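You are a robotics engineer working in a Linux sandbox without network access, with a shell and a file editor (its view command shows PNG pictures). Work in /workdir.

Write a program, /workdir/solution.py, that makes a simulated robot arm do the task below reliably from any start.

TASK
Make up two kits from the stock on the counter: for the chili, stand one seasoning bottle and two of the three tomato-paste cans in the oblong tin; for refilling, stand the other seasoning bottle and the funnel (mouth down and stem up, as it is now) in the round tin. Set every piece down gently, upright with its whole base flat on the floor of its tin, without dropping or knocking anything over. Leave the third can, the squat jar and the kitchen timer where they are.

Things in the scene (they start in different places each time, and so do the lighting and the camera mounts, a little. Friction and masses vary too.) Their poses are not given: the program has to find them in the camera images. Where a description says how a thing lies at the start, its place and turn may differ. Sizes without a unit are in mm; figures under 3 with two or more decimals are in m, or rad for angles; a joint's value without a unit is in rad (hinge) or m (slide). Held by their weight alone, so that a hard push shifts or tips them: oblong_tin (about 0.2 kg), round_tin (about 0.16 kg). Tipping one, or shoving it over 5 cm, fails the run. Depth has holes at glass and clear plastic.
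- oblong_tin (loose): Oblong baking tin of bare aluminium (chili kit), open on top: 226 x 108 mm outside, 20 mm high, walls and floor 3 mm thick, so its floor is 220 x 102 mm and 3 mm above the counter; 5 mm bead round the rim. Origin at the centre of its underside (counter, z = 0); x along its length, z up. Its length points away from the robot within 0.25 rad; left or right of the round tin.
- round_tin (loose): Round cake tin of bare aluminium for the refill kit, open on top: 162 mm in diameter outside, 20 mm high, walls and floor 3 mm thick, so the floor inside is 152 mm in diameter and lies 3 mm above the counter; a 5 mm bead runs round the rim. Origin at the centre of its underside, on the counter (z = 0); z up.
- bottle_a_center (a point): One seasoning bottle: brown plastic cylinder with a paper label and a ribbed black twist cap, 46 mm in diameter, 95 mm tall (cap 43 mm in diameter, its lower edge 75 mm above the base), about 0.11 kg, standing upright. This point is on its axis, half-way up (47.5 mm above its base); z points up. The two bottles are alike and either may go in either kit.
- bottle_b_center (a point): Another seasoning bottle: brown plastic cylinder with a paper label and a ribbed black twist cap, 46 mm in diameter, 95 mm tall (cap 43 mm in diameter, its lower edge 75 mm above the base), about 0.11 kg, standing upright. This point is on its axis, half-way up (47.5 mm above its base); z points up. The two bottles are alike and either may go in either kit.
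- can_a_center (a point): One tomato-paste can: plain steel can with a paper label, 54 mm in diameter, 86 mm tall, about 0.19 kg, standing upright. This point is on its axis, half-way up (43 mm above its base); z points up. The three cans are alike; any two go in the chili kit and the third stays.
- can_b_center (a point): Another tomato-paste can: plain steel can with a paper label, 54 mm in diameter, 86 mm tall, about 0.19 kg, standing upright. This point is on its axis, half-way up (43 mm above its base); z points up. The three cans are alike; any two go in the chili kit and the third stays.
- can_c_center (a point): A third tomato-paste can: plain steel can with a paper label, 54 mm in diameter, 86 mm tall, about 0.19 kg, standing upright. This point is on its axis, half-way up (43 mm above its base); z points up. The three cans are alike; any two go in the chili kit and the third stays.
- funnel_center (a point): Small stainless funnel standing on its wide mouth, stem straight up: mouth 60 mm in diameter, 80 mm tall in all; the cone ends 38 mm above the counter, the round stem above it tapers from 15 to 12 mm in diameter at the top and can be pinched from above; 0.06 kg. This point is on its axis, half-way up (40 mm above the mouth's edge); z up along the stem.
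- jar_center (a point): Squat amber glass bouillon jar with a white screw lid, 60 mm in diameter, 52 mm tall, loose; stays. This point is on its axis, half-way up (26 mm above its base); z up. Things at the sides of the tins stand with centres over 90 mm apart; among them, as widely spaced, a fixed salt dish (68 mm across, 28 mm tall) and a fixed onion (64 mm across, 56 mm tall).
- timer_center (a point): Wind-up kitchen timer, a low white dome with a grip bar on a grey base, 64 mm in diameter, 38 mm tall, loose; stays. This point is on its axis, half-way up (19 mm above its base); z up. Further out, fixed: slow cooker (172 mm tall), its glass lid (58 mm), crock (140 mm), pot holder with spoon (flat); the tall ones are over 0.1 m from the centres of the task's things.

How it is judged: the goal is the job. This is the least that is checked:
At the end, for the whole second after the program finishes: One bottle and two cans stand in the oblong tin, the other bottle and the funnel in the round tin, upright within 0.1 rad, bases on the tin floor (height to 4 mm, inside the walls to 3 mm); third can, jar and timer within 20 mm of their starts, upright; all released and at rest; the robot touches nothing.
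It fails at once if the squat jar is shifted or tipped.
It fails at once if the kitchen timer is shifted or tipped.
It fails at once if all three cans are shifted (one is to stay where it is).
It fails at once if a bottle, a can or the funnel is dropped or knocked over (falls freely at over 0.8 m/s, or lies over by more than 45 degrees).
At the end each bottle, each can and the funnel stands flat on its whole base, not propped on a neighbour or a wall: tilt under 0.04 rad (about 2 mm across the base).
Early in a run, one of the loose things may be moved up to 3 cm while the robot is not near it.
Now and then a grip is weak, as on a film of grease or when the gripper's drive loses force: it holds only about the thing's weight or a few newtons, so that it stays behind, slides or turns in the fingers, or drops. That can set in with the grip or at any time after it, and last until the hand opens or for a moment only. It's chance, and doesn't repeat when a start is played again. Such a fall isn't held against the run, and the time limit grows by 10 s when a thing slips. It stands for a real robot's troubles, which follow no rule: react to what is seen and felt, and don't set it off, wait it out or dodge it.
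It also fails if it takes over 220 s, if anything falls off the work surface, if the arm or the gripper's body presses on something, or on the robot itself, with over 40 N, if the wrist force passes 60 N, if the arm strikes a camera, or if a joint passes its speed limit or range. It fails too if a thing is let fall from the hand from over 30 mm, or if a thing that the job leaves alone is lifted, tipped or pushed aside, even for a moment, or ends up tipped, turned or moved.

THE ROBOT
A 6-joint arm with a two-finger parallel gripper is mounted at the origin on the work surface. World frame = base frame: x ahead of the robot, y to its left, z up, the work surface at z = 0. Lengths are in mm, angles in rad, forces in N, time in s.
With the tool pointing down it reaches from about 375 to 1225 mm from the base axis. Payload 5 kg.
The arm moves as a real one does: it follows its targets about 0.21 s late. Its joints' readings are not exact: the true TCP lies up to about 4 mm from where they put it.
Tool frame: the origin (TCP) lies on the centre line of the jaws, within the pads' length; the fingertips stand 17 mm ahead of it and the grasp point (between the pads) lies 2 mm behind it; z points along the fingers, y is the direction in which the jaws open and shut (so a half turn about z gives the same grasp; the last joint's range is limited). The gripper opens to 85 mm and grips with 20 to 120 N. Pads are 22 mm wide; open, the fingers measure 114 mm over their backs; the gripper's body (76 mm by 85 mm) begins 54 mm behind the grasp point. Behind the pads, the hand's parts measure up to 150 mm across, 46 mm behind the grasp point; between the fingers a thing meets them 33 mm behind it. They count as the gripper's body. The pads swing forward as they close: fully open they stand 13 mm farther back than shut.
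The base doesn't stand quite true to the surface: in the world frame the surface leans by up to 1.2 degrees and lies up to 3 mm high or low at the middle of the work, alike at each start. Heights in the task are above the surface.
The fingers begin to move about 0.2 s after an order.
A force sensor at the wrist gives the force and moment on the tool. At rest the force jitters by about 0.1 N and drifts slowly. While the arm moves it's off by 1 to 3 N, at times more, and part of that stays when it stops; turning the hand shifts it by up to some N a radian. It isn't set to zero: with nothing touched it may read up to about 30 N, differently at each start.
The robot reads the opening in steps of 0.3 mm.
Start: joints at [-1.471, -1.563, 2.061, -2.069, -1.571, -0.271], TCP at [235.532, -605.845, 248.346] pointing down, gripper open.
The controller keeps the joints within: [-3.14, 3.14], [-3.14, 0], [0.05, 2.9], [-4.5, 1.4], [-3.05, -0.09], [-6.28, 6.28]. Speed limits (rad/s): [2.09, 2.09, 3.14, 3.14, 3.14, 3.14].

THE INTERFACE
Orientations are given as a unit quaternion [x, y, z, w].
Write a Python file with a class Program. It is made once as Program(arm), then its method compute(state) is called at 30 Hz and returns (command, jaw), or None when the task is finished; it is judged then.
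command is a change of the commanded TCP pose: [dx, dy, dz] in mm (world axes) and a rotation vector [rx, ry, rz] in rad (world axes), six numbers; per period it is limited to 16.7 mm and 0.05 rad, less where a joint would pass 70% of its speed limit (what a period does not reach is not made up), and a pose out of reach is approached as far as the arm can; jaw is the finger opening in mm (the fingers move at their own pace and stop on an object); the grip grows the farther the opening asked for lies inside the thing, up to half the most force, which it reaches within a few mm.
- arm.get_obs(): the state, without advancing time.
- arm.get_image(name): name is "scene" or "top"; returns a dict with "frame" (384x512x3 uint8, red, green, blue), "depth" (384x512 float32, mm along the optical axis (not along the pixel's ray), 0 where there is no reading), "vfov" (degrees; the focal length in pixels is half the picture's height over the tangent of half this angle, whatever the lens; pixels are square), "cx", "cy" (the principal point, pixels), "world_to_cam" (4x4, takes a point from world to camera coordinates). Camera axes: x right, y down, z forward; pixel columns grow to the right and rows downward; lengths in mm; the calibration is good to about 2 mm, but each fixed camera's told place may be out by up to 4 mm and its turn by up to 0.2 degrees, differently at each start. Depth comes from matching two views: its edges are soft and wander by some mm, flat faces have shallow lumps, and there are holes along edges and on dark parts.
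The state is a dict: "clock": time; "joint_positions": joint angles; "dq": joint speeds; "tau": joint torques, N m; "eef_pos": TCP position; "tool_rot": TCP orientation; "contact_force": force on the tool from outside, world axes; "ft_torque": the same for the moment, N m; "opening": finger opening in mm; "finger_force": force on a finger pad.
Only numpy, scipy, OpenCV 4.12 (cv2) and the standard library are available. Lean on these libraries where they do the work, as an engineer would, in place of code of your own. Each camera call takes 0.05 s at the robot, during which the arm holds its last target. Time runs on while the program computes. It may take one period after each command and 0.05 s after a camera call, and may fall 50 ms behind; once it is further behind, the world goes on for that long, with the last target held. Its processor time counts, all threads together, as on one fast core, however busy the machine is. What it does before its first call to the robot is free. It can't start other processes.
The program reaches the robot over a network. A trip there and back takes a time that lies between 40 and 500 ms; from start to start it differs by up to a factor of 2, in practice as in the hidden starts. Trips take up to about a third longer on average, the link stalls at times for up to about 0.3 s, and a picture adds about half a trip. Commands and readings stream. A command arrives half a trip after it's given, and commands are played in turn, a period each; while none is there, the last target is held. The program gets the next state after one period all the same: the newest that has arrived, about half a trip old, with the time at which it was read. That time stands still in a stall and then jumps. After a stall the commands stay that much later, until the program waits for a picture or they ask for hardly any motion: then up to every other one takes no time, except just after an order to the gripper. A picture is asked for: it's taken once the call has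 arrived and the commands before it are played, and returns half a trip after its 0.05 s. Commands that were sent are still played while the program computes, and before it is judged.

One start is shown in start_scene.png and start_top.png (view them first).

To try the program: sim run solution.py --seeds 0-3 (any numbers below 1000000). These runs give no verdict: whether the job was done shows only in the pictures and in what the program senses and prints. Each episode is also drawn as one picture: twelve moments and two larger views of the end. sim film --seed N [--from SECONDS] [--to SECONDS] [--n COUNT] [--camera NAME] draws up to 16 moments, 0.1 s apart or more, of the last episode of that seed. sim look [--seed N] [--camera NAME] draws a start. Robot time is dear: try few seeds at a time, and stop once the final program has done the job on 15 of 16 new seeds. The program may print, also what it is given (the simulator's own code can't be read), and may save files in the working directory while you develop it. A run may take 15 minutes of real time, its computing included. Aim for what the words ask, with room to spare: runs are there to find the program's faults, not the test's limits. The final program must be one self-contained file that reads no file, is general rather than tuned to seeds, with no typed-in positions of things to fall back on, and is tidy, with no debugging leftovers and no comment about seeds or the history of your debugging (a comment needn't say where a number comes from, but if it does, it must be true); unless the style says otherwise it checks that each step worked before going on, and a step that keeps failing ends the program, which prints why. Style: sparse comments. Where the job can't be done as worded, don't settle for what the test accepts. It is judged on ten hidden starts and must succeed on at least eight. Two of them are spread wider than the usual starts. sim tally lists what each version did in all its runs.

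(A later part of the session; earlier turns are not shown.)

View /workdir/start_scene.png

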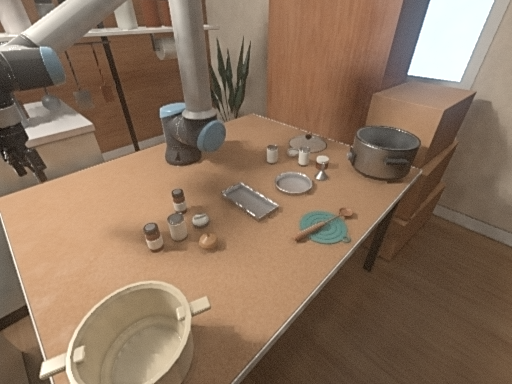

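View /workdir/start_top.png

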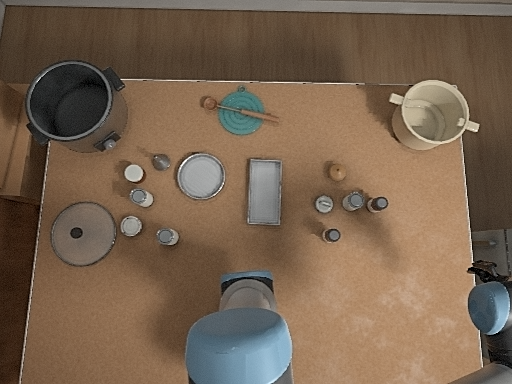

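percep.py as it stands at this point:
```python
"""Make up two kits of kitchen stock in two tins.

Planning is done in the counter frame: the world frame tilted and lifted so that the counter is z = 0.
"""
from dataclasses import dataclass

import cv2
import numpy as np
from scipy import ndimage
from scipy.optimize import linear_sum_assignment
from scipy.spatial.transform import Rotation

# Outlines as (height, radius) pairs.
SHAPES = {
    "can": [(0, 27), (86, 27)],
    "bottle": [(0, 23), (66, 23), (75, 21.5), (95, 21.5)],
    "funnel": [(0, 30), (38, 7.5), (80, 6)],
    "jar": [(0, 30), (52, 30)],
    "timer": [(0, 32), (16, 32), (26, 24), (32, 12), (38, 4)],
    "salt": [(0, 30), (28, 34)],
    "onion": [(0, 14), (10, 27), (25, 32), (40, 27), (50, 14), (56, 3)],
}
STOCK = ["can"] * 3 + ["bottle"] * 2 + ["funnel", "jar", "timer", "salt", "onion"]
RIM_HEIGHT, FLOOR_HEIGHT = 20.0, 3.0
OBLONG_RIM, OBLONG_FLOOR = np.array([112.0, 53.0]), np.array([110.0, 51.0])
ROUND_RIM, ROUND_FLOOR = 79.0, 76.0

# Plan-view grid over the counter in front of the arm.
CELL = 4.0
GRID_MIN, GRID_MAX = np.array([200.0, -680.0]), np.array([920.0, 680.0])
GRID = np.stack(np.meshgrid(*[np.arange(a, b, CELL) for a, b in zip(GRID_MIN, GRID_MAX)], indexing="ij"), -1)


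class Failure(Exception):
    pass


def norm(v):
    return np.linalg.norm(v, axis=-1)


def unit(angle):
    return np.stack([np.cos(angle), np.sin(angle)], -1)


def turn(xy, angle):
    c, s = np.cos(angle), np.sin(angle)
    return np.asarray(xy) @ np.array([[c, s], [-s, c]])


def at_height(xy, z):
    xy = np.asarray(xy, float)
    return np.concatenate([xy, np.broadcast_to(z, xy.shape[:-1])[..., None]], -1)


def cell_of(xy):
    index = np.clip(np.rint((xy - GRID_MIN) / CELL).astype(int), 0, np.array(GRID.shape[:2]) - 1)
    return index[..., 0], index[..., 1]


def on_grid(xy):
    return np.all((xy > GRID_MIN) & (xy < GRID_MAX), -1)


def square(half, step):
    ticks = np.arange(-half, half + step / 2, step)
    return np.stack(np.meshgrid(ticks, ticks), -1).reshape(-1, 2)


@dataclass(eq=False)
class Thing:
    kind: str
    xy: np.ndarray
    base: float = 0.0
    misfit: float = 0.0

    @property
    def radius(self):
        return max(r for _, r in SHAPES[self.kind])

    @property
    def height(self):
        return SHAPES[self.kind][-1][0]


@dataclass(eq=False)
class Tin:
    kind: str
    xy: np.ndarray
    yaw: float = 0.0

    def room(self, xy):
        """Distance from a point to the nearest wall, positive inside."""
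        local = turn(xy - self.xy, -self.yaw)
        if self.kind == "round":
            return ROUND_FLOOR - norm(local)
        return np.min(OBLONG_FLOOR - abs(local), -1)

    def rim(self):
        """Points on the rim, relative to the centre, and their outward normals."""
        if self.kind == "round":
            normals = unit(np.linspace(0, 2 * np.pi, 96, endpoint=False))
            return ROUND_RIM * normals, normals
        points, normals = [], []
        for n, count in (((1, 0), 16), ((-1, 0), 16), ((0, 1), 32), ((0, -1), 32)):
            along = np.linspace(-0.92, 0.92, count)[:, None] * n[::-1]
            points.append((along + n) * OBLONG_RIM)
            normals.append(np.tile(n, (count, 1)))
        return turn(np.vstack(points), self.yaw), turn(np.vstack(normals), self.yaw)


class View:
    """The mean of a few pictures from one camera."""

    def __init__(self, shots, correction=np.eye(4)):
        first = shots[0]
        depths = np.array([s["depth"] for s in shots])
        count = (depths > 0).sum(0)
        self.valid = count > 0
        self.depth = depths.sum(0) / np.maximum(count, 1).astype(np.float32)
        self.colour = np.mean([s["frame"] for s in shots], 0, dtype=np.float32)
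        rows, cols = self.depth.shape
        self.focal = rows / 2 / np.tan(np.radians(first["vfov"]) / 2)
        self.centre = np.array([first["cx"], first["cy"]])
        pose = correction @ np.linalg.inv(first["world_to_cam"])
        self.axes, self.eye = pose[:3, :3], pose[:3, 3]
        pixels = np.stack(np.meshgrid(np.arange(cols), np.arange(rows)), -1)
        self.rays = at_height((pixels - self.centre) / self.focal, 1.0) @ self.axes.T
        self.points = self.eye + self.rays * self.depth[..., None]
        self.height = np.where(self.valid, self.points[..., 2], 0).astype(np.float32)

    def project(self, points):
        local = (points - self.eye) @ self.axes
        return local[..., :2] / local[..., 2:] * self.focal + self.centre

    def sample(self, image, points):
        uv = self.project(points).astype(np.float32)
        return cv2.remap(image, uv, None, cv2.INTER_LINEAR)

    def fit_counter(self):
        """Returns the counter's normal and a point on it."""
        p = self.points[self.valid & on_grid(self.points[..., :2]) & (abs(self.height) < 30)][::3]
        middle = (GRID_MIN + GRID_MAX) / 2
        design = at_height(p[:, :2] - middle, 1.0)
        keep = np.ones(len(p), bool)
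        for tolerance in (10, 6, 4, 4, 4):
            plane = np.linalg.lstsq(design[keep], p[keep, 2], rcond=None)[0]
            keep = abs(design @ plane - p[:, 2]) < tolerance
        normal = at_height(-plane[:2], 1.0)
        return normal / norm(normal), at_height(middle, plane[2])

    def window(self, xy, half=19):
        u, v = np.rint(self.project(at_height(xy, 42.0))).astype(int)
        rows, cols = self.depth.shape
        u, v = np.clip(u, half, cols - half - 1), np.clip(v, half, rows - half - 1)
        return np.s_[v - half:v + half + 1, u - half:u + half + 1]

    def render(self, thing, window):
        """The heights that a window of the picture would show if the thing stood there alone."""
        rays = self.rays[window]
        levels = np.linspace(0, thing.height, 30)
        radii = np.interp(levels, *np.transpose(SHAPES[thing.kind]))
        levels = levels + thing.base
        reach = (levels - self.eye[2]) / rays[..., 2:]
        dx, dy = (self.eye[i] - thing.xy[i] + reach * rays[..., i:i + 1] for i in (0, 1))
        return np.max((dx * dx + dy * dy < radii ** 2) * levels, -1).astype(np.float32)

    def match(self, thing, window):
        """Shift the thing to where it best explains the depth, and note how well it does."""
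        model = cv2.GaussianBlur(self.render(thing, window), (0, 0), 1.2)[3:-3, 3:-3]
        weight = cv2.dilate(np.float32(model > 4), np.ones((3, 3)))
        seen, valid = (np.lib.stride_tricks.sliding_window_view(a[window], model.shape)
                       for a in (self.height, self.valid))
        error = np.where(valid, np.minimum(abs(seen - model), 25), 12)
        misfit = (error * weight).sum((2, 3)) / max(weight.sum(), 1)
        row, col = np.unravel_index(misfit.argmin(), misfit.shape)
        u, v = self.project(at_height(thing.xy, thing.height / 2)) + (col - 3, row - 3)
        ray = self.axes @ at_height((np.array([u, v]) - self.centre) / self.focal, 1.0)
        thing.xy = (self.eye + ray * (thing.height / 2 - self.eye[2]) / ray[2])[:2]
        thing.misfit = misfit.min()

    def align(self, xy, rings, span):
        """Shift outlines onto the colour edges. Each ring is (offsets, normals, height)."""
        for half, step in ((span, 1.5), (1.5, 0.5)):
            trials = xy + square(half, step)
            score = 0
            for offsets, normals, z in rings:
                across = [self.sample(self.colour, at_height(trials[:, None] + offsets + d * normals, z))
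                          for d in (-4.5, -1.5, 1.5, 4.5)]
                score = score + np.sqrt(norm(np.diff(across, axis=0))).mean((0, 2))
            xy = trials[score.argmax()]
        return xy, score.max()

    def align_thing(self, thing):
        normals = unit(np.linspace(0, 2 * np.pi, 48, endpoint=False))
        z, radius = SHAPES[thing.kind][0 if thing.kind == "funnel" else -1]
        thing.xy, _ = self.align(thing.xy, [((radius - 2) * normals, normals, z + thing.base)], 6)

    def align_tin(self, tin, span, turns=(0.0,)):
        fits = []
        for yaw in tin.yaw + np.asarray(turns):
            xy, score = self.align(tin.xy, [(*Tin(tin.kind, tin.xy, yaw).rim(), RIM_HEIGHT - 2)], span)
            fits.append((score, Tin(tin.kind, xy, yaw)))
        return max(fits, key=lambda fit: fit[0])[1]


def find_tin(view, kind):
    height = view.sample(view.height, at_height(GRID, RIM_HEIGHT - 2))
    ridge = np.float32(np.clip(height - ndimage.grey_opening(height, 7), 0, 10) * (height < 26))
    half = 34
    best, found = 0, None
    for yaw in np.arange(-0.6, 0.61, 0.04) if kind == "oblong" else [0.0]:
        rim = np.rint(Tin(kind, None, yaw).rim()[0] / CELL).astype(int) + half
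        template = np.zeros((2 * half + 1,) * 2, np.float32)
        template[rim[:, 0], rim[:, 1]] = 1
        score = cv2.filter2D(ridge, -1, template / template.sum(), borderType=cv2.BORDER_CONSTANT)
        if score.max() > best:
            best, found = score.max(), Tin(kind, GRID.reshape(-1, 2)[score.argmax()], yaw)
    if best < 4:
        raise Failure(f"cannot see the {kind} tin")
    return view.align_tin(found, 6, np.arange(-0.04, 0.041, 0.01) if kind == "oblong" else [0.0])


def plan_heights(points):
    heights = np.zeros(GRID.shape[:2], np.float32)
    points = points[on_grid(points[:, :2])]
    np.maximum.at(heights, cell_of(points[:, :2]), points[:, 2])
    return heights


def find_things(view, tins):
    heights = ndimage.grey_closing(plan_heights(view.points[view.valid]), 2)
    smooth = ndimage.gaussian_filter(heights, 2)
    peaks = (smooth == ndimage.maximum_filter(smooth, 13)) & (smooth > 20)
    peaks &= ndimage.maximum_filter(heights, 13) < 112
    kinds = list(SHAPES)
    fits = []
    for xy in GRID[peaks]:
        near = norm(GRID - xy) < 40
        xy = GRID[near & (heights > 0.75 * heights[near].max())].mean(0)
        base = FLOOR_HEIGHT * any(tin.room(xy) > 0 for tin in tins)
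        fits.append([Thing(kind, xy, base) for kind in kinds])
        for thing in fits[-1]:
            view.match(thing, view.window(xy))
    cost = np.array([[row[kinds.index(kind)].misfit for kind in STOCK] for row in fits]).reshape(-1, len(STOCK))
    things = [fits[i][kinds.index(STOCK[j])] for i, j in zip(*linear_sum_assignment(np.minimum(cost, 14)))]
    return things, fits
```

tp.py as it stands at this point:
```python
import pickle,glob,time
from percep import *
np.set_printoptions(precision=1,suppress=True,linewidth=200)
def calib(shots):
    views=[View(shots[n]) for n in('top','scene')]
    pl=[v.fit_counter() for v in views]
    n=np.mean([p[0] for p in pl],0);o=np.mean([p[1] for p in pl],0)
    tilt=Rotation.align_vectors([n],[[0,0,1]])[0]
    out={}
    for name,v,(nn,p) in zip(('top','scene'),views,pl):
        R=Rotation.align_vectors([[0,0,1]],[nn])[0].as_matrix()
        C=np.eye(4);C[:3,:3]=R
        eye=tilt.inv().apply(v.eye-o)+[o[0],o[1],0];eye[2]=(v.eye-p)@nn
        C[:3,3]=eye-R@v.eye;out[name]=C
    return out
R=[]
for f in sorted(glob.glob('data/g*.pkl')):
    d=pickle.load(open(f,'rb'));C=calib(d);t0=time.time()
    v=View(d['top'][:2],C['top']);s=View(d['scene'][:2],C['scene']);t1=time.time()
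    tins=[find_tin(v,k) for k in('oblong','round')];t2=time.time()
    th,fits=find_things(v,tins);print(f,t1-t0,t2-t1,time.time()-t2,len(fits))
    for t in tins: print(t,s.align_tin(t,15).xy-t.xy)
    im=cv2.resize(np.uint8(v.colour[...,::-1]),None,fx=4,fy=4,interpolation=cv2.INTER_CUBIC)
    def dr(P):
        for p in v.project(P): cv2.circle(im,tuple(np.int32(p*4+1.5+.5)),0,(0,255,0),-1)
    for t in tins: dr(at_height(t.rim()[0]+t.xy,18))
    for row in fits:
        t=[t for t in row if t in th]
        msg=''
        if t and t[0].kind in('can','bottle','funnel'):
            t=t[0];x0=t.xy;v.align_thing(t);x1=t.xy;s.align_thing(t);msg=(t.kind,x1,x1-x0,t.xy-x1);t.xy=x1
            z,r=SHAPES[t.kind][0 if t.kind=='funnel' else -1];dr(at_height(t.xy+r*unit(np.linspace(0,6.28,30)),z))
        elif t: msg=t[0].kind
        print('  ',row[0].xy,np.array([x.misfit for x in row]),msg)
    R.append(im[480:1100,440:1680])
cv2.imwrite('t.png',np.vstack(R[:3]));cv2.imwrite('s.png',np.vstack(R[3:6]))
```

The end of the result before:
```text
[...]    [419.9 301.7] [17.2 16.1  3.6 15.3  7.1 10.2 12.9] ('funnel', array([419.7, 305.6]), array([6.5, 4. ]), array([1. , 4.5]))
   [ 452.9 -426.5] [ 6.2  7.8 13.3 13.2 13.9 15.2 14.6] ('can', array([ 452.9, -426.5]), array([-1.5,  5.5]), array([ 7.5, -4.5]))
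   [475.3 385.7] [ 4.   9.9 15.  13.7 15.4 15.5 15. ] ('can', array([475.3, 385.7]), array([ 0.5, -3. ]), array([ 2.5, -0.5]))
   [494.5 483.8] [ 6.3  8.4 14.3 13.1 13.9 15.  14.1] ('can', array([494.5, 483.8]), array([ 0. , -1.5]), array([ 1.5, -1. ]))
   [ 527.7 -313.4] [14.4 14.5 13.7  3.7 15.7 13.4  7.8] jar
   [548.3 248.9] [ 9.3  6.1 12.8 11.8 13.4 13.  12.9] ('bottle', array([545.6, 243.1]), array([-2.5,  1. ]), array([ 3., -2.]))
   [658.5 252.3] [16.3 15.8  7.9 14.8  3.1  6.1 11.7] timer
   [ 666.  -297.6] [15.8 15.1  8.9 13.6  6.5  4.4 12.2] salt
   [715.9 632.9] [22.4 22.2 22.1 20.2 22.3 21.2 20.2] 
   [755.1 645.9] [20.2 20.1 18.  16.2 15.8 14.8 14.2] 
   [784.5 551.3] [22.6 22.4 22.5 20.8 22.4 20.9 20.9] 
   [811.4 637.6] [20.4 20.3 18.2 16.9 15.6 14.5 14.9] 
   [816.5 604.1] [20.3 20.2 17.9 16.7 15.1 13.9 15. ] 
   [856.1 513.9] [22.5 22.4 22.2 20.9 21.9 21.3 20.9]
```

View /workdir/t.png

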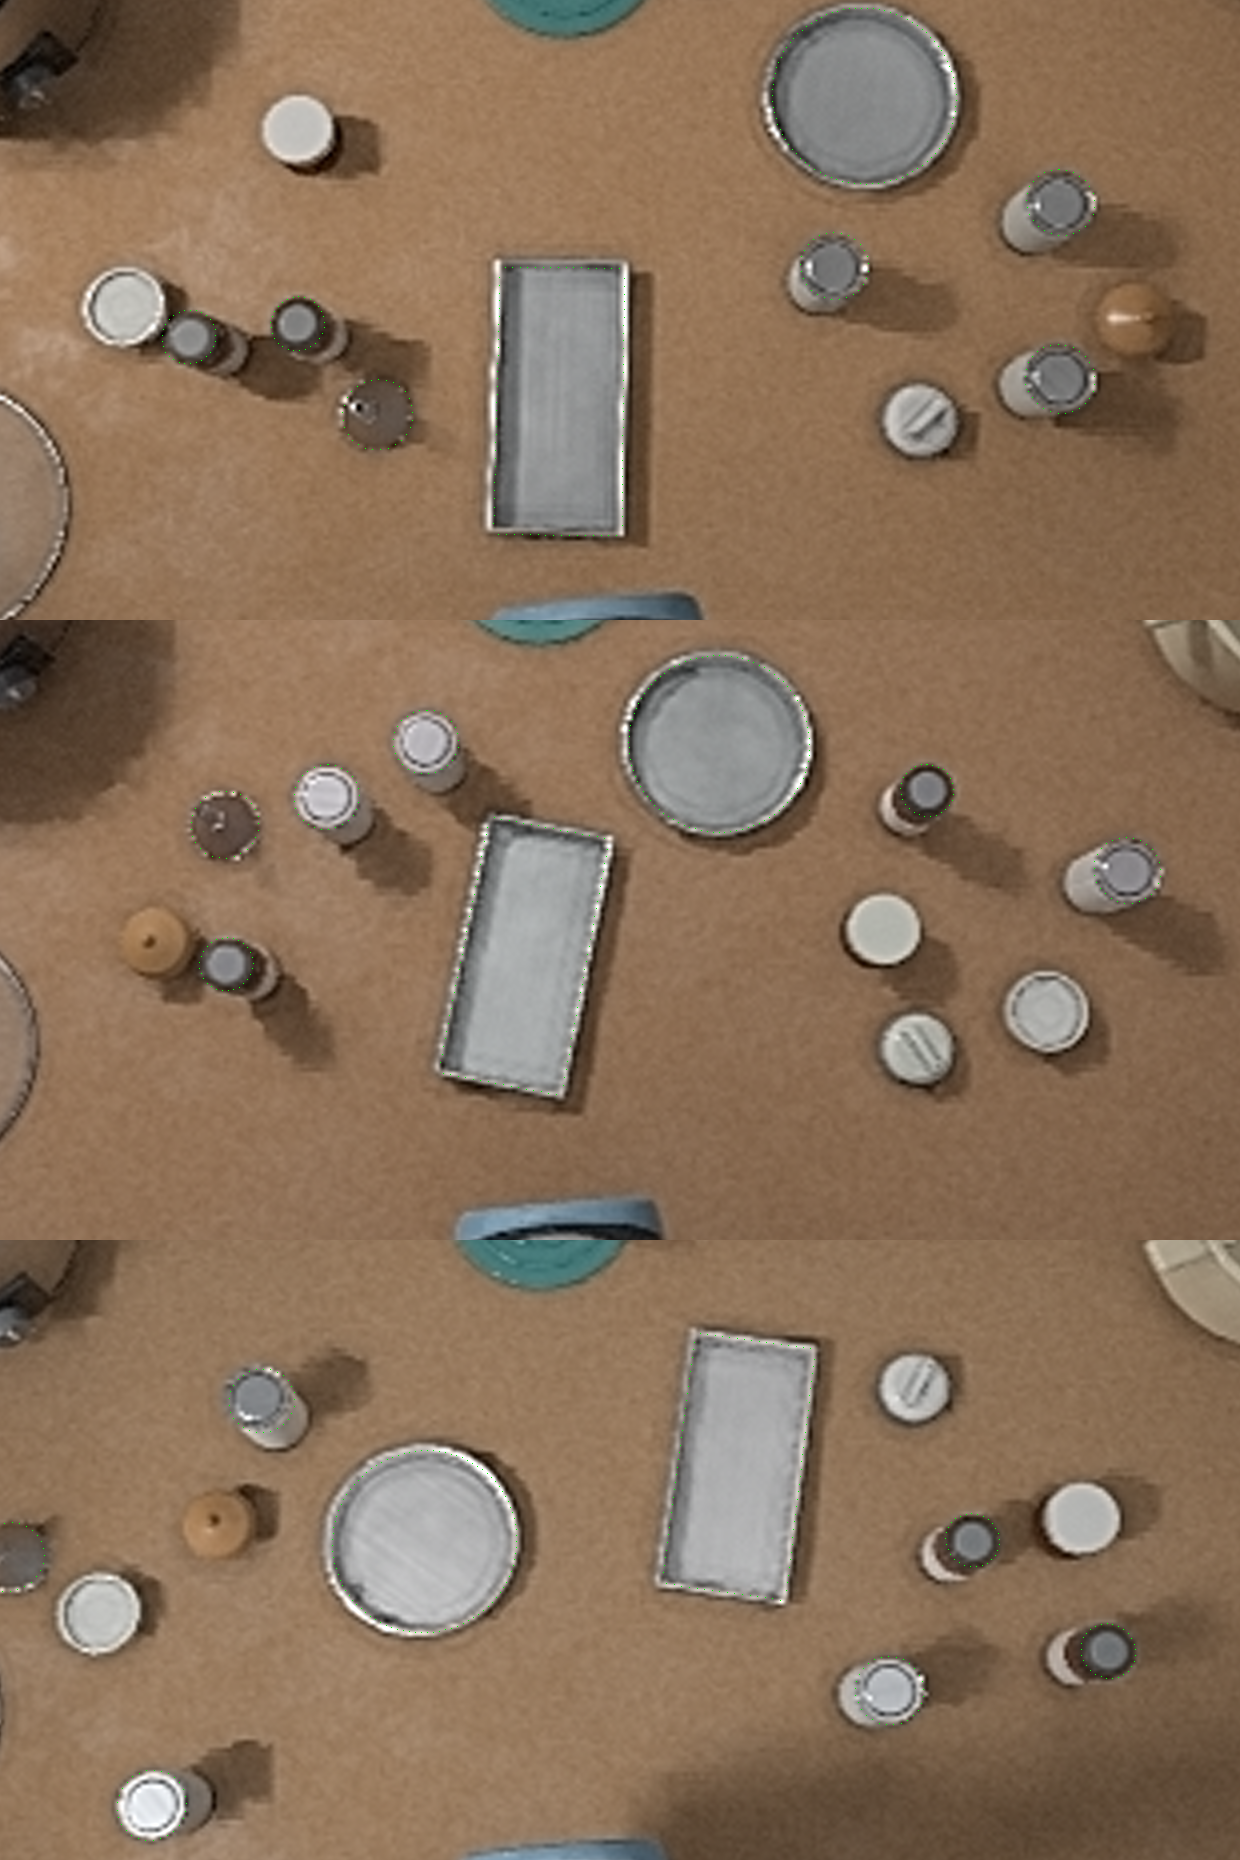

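```bash
cd /workdir; python3 - <<'E'
s=open('percep.py').read()
a=s.index('    def align(self');b=s.index('def find_tin')
s=s[:a]+'''    def align(self, xy, offsets, normals, z, across, span):
        """Shift an outline to where the colour changes across it in the same way all the way round."""
        for half, step in ((span, 1.5), (1.0, 0.5)):
            trials = xy + square(half, step)
            bands = [self.sample(self.colour, at_height(trials[:, None] + offsets + d * normals, z)) for d in across]
            change = np.tanh(np.subtract(bands[2:], bands[:-2]))
            score = (change.mean(2) ** 2).sum((0, 2))
            xy = trials[score.argmax()]
        return xy, score.max()

    def align_thing(self, thing):
        normals = unit(np.linspace(0, 2 * np.pi, 48, endpoint=False))
        z, radius = SHAPES[thing.kind][0 if thing.kind == "funnel" else -1]
        across = np.arange(-8 if thing.kind == "funnel" else -14, 6.1, 2)
        thing.xy, _ = self.align(thing.xy, radius * normals, normals, z + thing.base, across, 6)

    def align_tin(self, tin, span, turns=(0.0,)):
        fits = []
        for yaw in tin.yaw + np.asarray(turns):
            rim = Tin(tin.kind, tin.xy, yaw).rim()
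            xy, score = self.align(tin.xy, *rim, RIM_HEIGHT - 1, np.arange(-4, 8.1, 2), span)
            fits.append((score, Tin(tin.kind, xy, yaw)))
        return max(fits, key=lambda fit: fit[0])[1]


'''+s[b:]
s=s.replace('''        self.colour = np.mean([s["frame"] for s in shots], 0, dtype=np.float32)
''','''        red, green, blue = cv2.split(np.log(np.mean([s["frame"] for s in shots], 0, dtype=np.float32) + 20))
        self.colour = cv2.merge([4 * green, 12 * (red - blue)])
''')
open('percep.py','w').write(s)
s=open('tp.py').read()
s=s.replace("np.uint8(v.colour[...,::-1])","d['top'][0]['frame'][...,::-1]").replace("(0,255,0),-1)","(0,255,0),-1);cv2.circle(im,tuple(np.int32(p*4+2)),1,(0,255,0),-1)").replace("6.28,30","6.28,9").replace("t.rim()[0]+","t.rim()[0][::6]+")
s=s.replace("t.xy=x1\n","""t.xy=x1
            ring=lambda r,img:v.sample(img,at_height(t.xy+r*unit(np.linspace(0,6.28,30))[None],t.height))
            msg+=(round(float(ring(5,v.height).mean()),1),round(float(np.median(ring(18,v.colour)[0,:,0])-np.median(ring(60,v.colour)[0,:,0])),1))
""").replace("print('  ',row","if msg and type(msg)!=str:print('  ',row")
open('tp.py','w').write(s)
E
python3 tp.py | sed 's/array//g'
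```

View /workdir/s.png

```text
data/g00_871.pkl 0.04125070571899414 0.2637827396392822 0.20010161399841309 16
Tin(kind='oblong', xy=([422.5,  64.5]), yaw=np.float64(-0.019999999999999442)) [-1.5 -3. ]
Tin(kind='round', xy=([ 681.5, -195.5]), yaw=np.float64(0.0)) [-3.  1.]
   [406.  227.6] [17.1 15.9  2.7 15.2  7.9 11.1 13.5] ('funnel', ([408., 217.]), ([ 2., -4.]), ([-1.5,  7. ]), 43.0, -0.9)
   [ 430.7 -330.7] [ 6.1 10.9 15.2 15.2 14.7 15.8 15.1] ('can', ([ 430.7, -330.7]), ([1. , 4.5]), ([ 3.5, -3.5]), 83.6, 0.0)
   [459.2 357.4] [ 8.8  4.6 14.3 12.4 15.3 14.  14.2] ('bottle', ([461.2, 353.1]), ([ 2., -1.]), ([ 2., -7.]), 95.6, -1.9)
   [475.7 271.9] [ 9.9  4.3 13.5 13.2 14.8 14.2 14.8] ('bottle', ([471.4, 267.9]), ([-1. , -0.5]), ([ 5., -4.]), 95.3, -2.6)
   [ 518.  -155.9] [ 6.2 11.  14.8 15.7 15.7 16.3 16.1] ('can', ([ 518. , -155.9]), ([0. , 1.5]), ([ 4.5, -4.5]), 83.3, -0.0)
   [ 569.7 -338.8] [ 4.2  9.5 14.7 13.9 14.6 15.2 14.3] ('can', ([ 569.7, -338.8]), ([0., 3.]), ([ 3. , -2.5]), 87.8, -0.2)
data/g01_874.pkl 0.040488243103027344 0.26117849349975586 0.21462464332580566 18
Tin(kind='oblong', xy=([460. ,  63.5]), yaw=np.float64(-0.17999999999999958)) [ 1. -3.]
Tin(kind='round', xy=([ 647.5, -100. ]), yaw=np.float64(0.0)) [ 1.5 -1.5]
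   [437.1 305.3] [10.1  6.3 12.2 12.9 13.3 13.4 13.4] ('bottle', ([440.5, 297.7]), ([ 0., -1.]), ([ 5.5, -7. ]), 95.4, -1.9)
   [ 527.8 -428.5] [ 4.6 10.1 14.1 13.7 14.3 15.1 14.2] ('can', ([ 527.8, -428.5]), ([0.5, 3.5]), ([ 7. , -4.5]), 83.2, 0.2)
   [574.8 335. ] [16.7 15.8  3.9 14.4  6.7 10.3 12.3] ('funnel', ([570.4, 333. ]), ([-1.,  5.]), ([-7.,  3.]), 30.5, -0.0)
   [581.  224.6] [ 4.5 10.5 14.4 13.8 15.7 15.8 15.2] ('can', ([581. , 224.6]), ([-2. ,  1.5]), ([4.5, 7. ]), 85.3, 0.6)
   [ 595.4 -266.5] [ 9.2  6.  12.4 12.6 14.3 14.2 14. ] ('bottle', ([ 590. , -265.4]), ([1.5, 1. ]), ([ 5.5, -6. ]), 97.0, -2.8)
   [627.8 144.8] [ 7.7  7.8 13.1 12.9 14.9 15.2 15.2] ('can', ([627.8, 144.8]), ([ 2.5, -0.5]), ([ 7., -7.]), 83.2, 0.7)
data/g02_872.pkl 0.032680511474609375 0.2631855010986328 0.18799352645874023 16
Tin(kind='oblong', xy=([ 578. , -113.5]), yaw=np.float64(-0.12999999999999956)) [-1.5 -0.5]
Tin(kind='round', xy=([508.5, 157.5]), yaw=np.float64(0.0)) [-1.5 -0.5]
   [285.5 352.3] [ 4.7 10.6 15.9 14.6 16.1 16.3 15.8] ('can', ([285.5, 352.3]), ([ 0.5, -0.5]), ([ 3., -6.]), 83.7, 1.3)
   [ 381.7 -226.6] [ 5.6 11.4 15.5 13.8 16.5 15.5 16.3] ('can', ([ 381.7, -226.6]), ([2., 1.]), ([-2., -6.]), 81.5, 1.0)
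   [ 416.1 -406.1] [ 9.2  5.7 13.4 12.5 14.2 14.8 14.5] ('bottle', ([ 414., -397.]), ([-2. ,  2.5]), ([ 3., -6.]), 94.7, -1.8)
   [490.9 523.6] [17.  15.9  3.5 15.1  8.1 11.2 13.2] ('funnel', ([488.5, 510. ]), ([-2.5, -3.5]), ([-3.5,  7. ]), 32.7, 0.0)
   [ 504.8 -296.9] [ 8.9  4.  13.5 12.7 14.9 13.9 14.2] ('bottle', ([ 500.9, -294.2]), ([-0.5,  2.5]), ([ 3.5, -5.5]), 95.4, -2.2)
   [613.2 288.7] [ 6.1  8.3 13.9 14.  15.  15.5 15.1] ('can', ([613.2, 288.7]), ([-3.5, -2.5]), ([ 2.5, -4.5]), 83.3, 0.2)
data/g03_873.pkl 0.03141140937805176 0.24199700355529785 0.19371700286865234 16
Tin(kind='oblong', xy=([ 614. , -194.5]), yaw=np.float64(0.1400000000000007)) [0.  1.5]
Tin(kind='round', xy=([430.5,  34.5]), yaw=np.float64(0.0)) [0.  1.5]
   [ 345.2 -351.1] [ 9.1  6.5 13.9 13.4 14.4 14.8 15.1] ('bottle', ([ 341.5, -350. ]), ([-0.5,  1. ]), ([ 7. , -6.5]), 92.4, -3.0)
   [ 409.8 -174.5] [ 4.8 11.  15.4 14.2 15.9 15.5 16.2] ('can', ([ 409.8, -174.5]), ([-1.5,  0.5]), ([ 3. , -0.5]), 83.4, -0.0)
   [423.5 240. ] [ 9.5  5.  13.9 13.1 13.8 13.2 12.9] ('bottle', ([421.8, 236.1]), ([ 1.5, -0.5]), ([ 7. , -5.5]), 96.6, -2.9)
   [459.6 346.1] [ 5.6  9.9 14.9 14.8 16.4 16.4 16. ] ('can', ([459.6, 346.1]), ([-2.5,  1. ]), ([ 6.5, -6.5]), 86.9, -0.1)
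   [581.3 291.3] [16.6 15.7  4.1 14.6  7.2 10.7 12.5] ('funnel', ([575. , 291.6]), ([0.5, 4. ]), ([-7.,  2.]), 32.1, -0.1)
   [586.  372.7] [ 5.1  9.1 13.2 13.8 14.6 15.7 14.9] ('can', ([586. , 372.7]), ([ 0.5, -0.5]), ([ 6. , -6.5]), 82.1, -0.3)
data/g04_2362.pkl 0.03096151351928711 0.2539854049682617 0.21213507652282715 17
Tin(kind='oblong', xy=([618. , 195.5]), yaw=np.float64(0.21000000000000074)) [-3.   2.5]
Tin(kind='round', xy=([552.,   1.]), yaw=np.float64(0.0)) [-0.5  3. ]
   [ 357.8 -249.4] [ 6.1  9.8 15.5 13.3 15.3 14.8 15.6] ('can', ([ 357.8, -249.4]), ([0.5, 1. ]), ([-1., -3.]), 84.9, -0.2)
   [ 452.1 -425.9] [ 5.  10.2 14.7 14.8 15.5 16.  15.6] ('can', ([ 452.1, -425.9]), ([-1. , -0.5]), ([ 7. , -1.5]), 83.9, -0.6)
   [ 535.9 -296.1] [16.5 15.5  5.2 14.5  5.6  8.9 12.2] ('funnel', ([ 536.8, -299.2]), ([-2.5,  0.5]), ([-2.5,  1.5]), 40.3, -0.8)
   [ 558.6 -386.6] [ 4.8  9.6 14.3 14.  14.5 15.6 14.6] ('can', ([ 558.6, -386.6]), ([-1. ,  3.5]), ([ 7. , -2.5]), 84.0, -1.0)
   [614.3 358.6] [ 9.6  5.1 12.6 11.9 14.1 14.1 13.2] ('bottle', ([610.7, 353.5]), ([ 0. , -1.5]), ([ 5., -7.]), 96.6, -3.5)
   [ 623.  -232.2] [ 9.2  4.7 14.4 13.4 14.9 14.5 14.6] ('bottle', ([ 621.5, -227.8]), ([-1.5,  1. ]), ([ 7., -3.]), 94.6, -3.5)
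data/g05_2359.pkl 0.030638694763183594 0.2557985782623291 0.19876933097839355 17
Tin(kind='oblong', xy=([ 587., -195.]), yaw=np.float64(0.12000000000000066)) [3.5 1. ]
Tin(kind='round', xy=([596. ,  -5.5]), yaw=np.float64(0.0)) [ 4.5 -0.5]
   [ 384.1 -220. ] [ 8.7  4.9 15.  12.8 14.3 13.5 13.1] ('bottle', ([ 385.9, -215.9]), ([-1.5,  1. ]), ([ 7. , -6.5]), 93.7, -2.2)
   [419.9 301.7] [17.2 16.1  3.6 15.3  7.1 10.2 12.9] ('funnel', ([417.2, 307.1]), ([4. , 5.5]), ([-7. ,  0.5]), 18.9, -0.5)
   [ 451.9 -426.5] [ 6.2  7.8 13.3 13.2 13.9 15.2 14.6] ('can', ([ 451.9, -426.5]), ([-2.5,  5.5]), ([ 7., -4.]), 84.7, 0.1)
   [471.8 387.7] [ 4.   9.9 15.  13.7 15.4 15.5 15. ] ('can', ([471.8, 387.7]), ([-3., -1.]), ([-2. ,  2.5]), 85.0, 0.0)
   [493.5 482.3] [ 6.3  8.4 14.3 13.1 13.9 15.  14.1] ('can', ([493.5, 482.3]), ([-1., -3.]), ([-3.5,  1. ]), 81.7, -0.0)
   [548.3 248.9] [ 9.3  6.1 12.8 11.8 13.4 13.  12.9] ('bottle', ([545.6, 242.6]), ([-2.5,  0.5]), ([ 7. , -5.5]), 95.1, -2.4)
```

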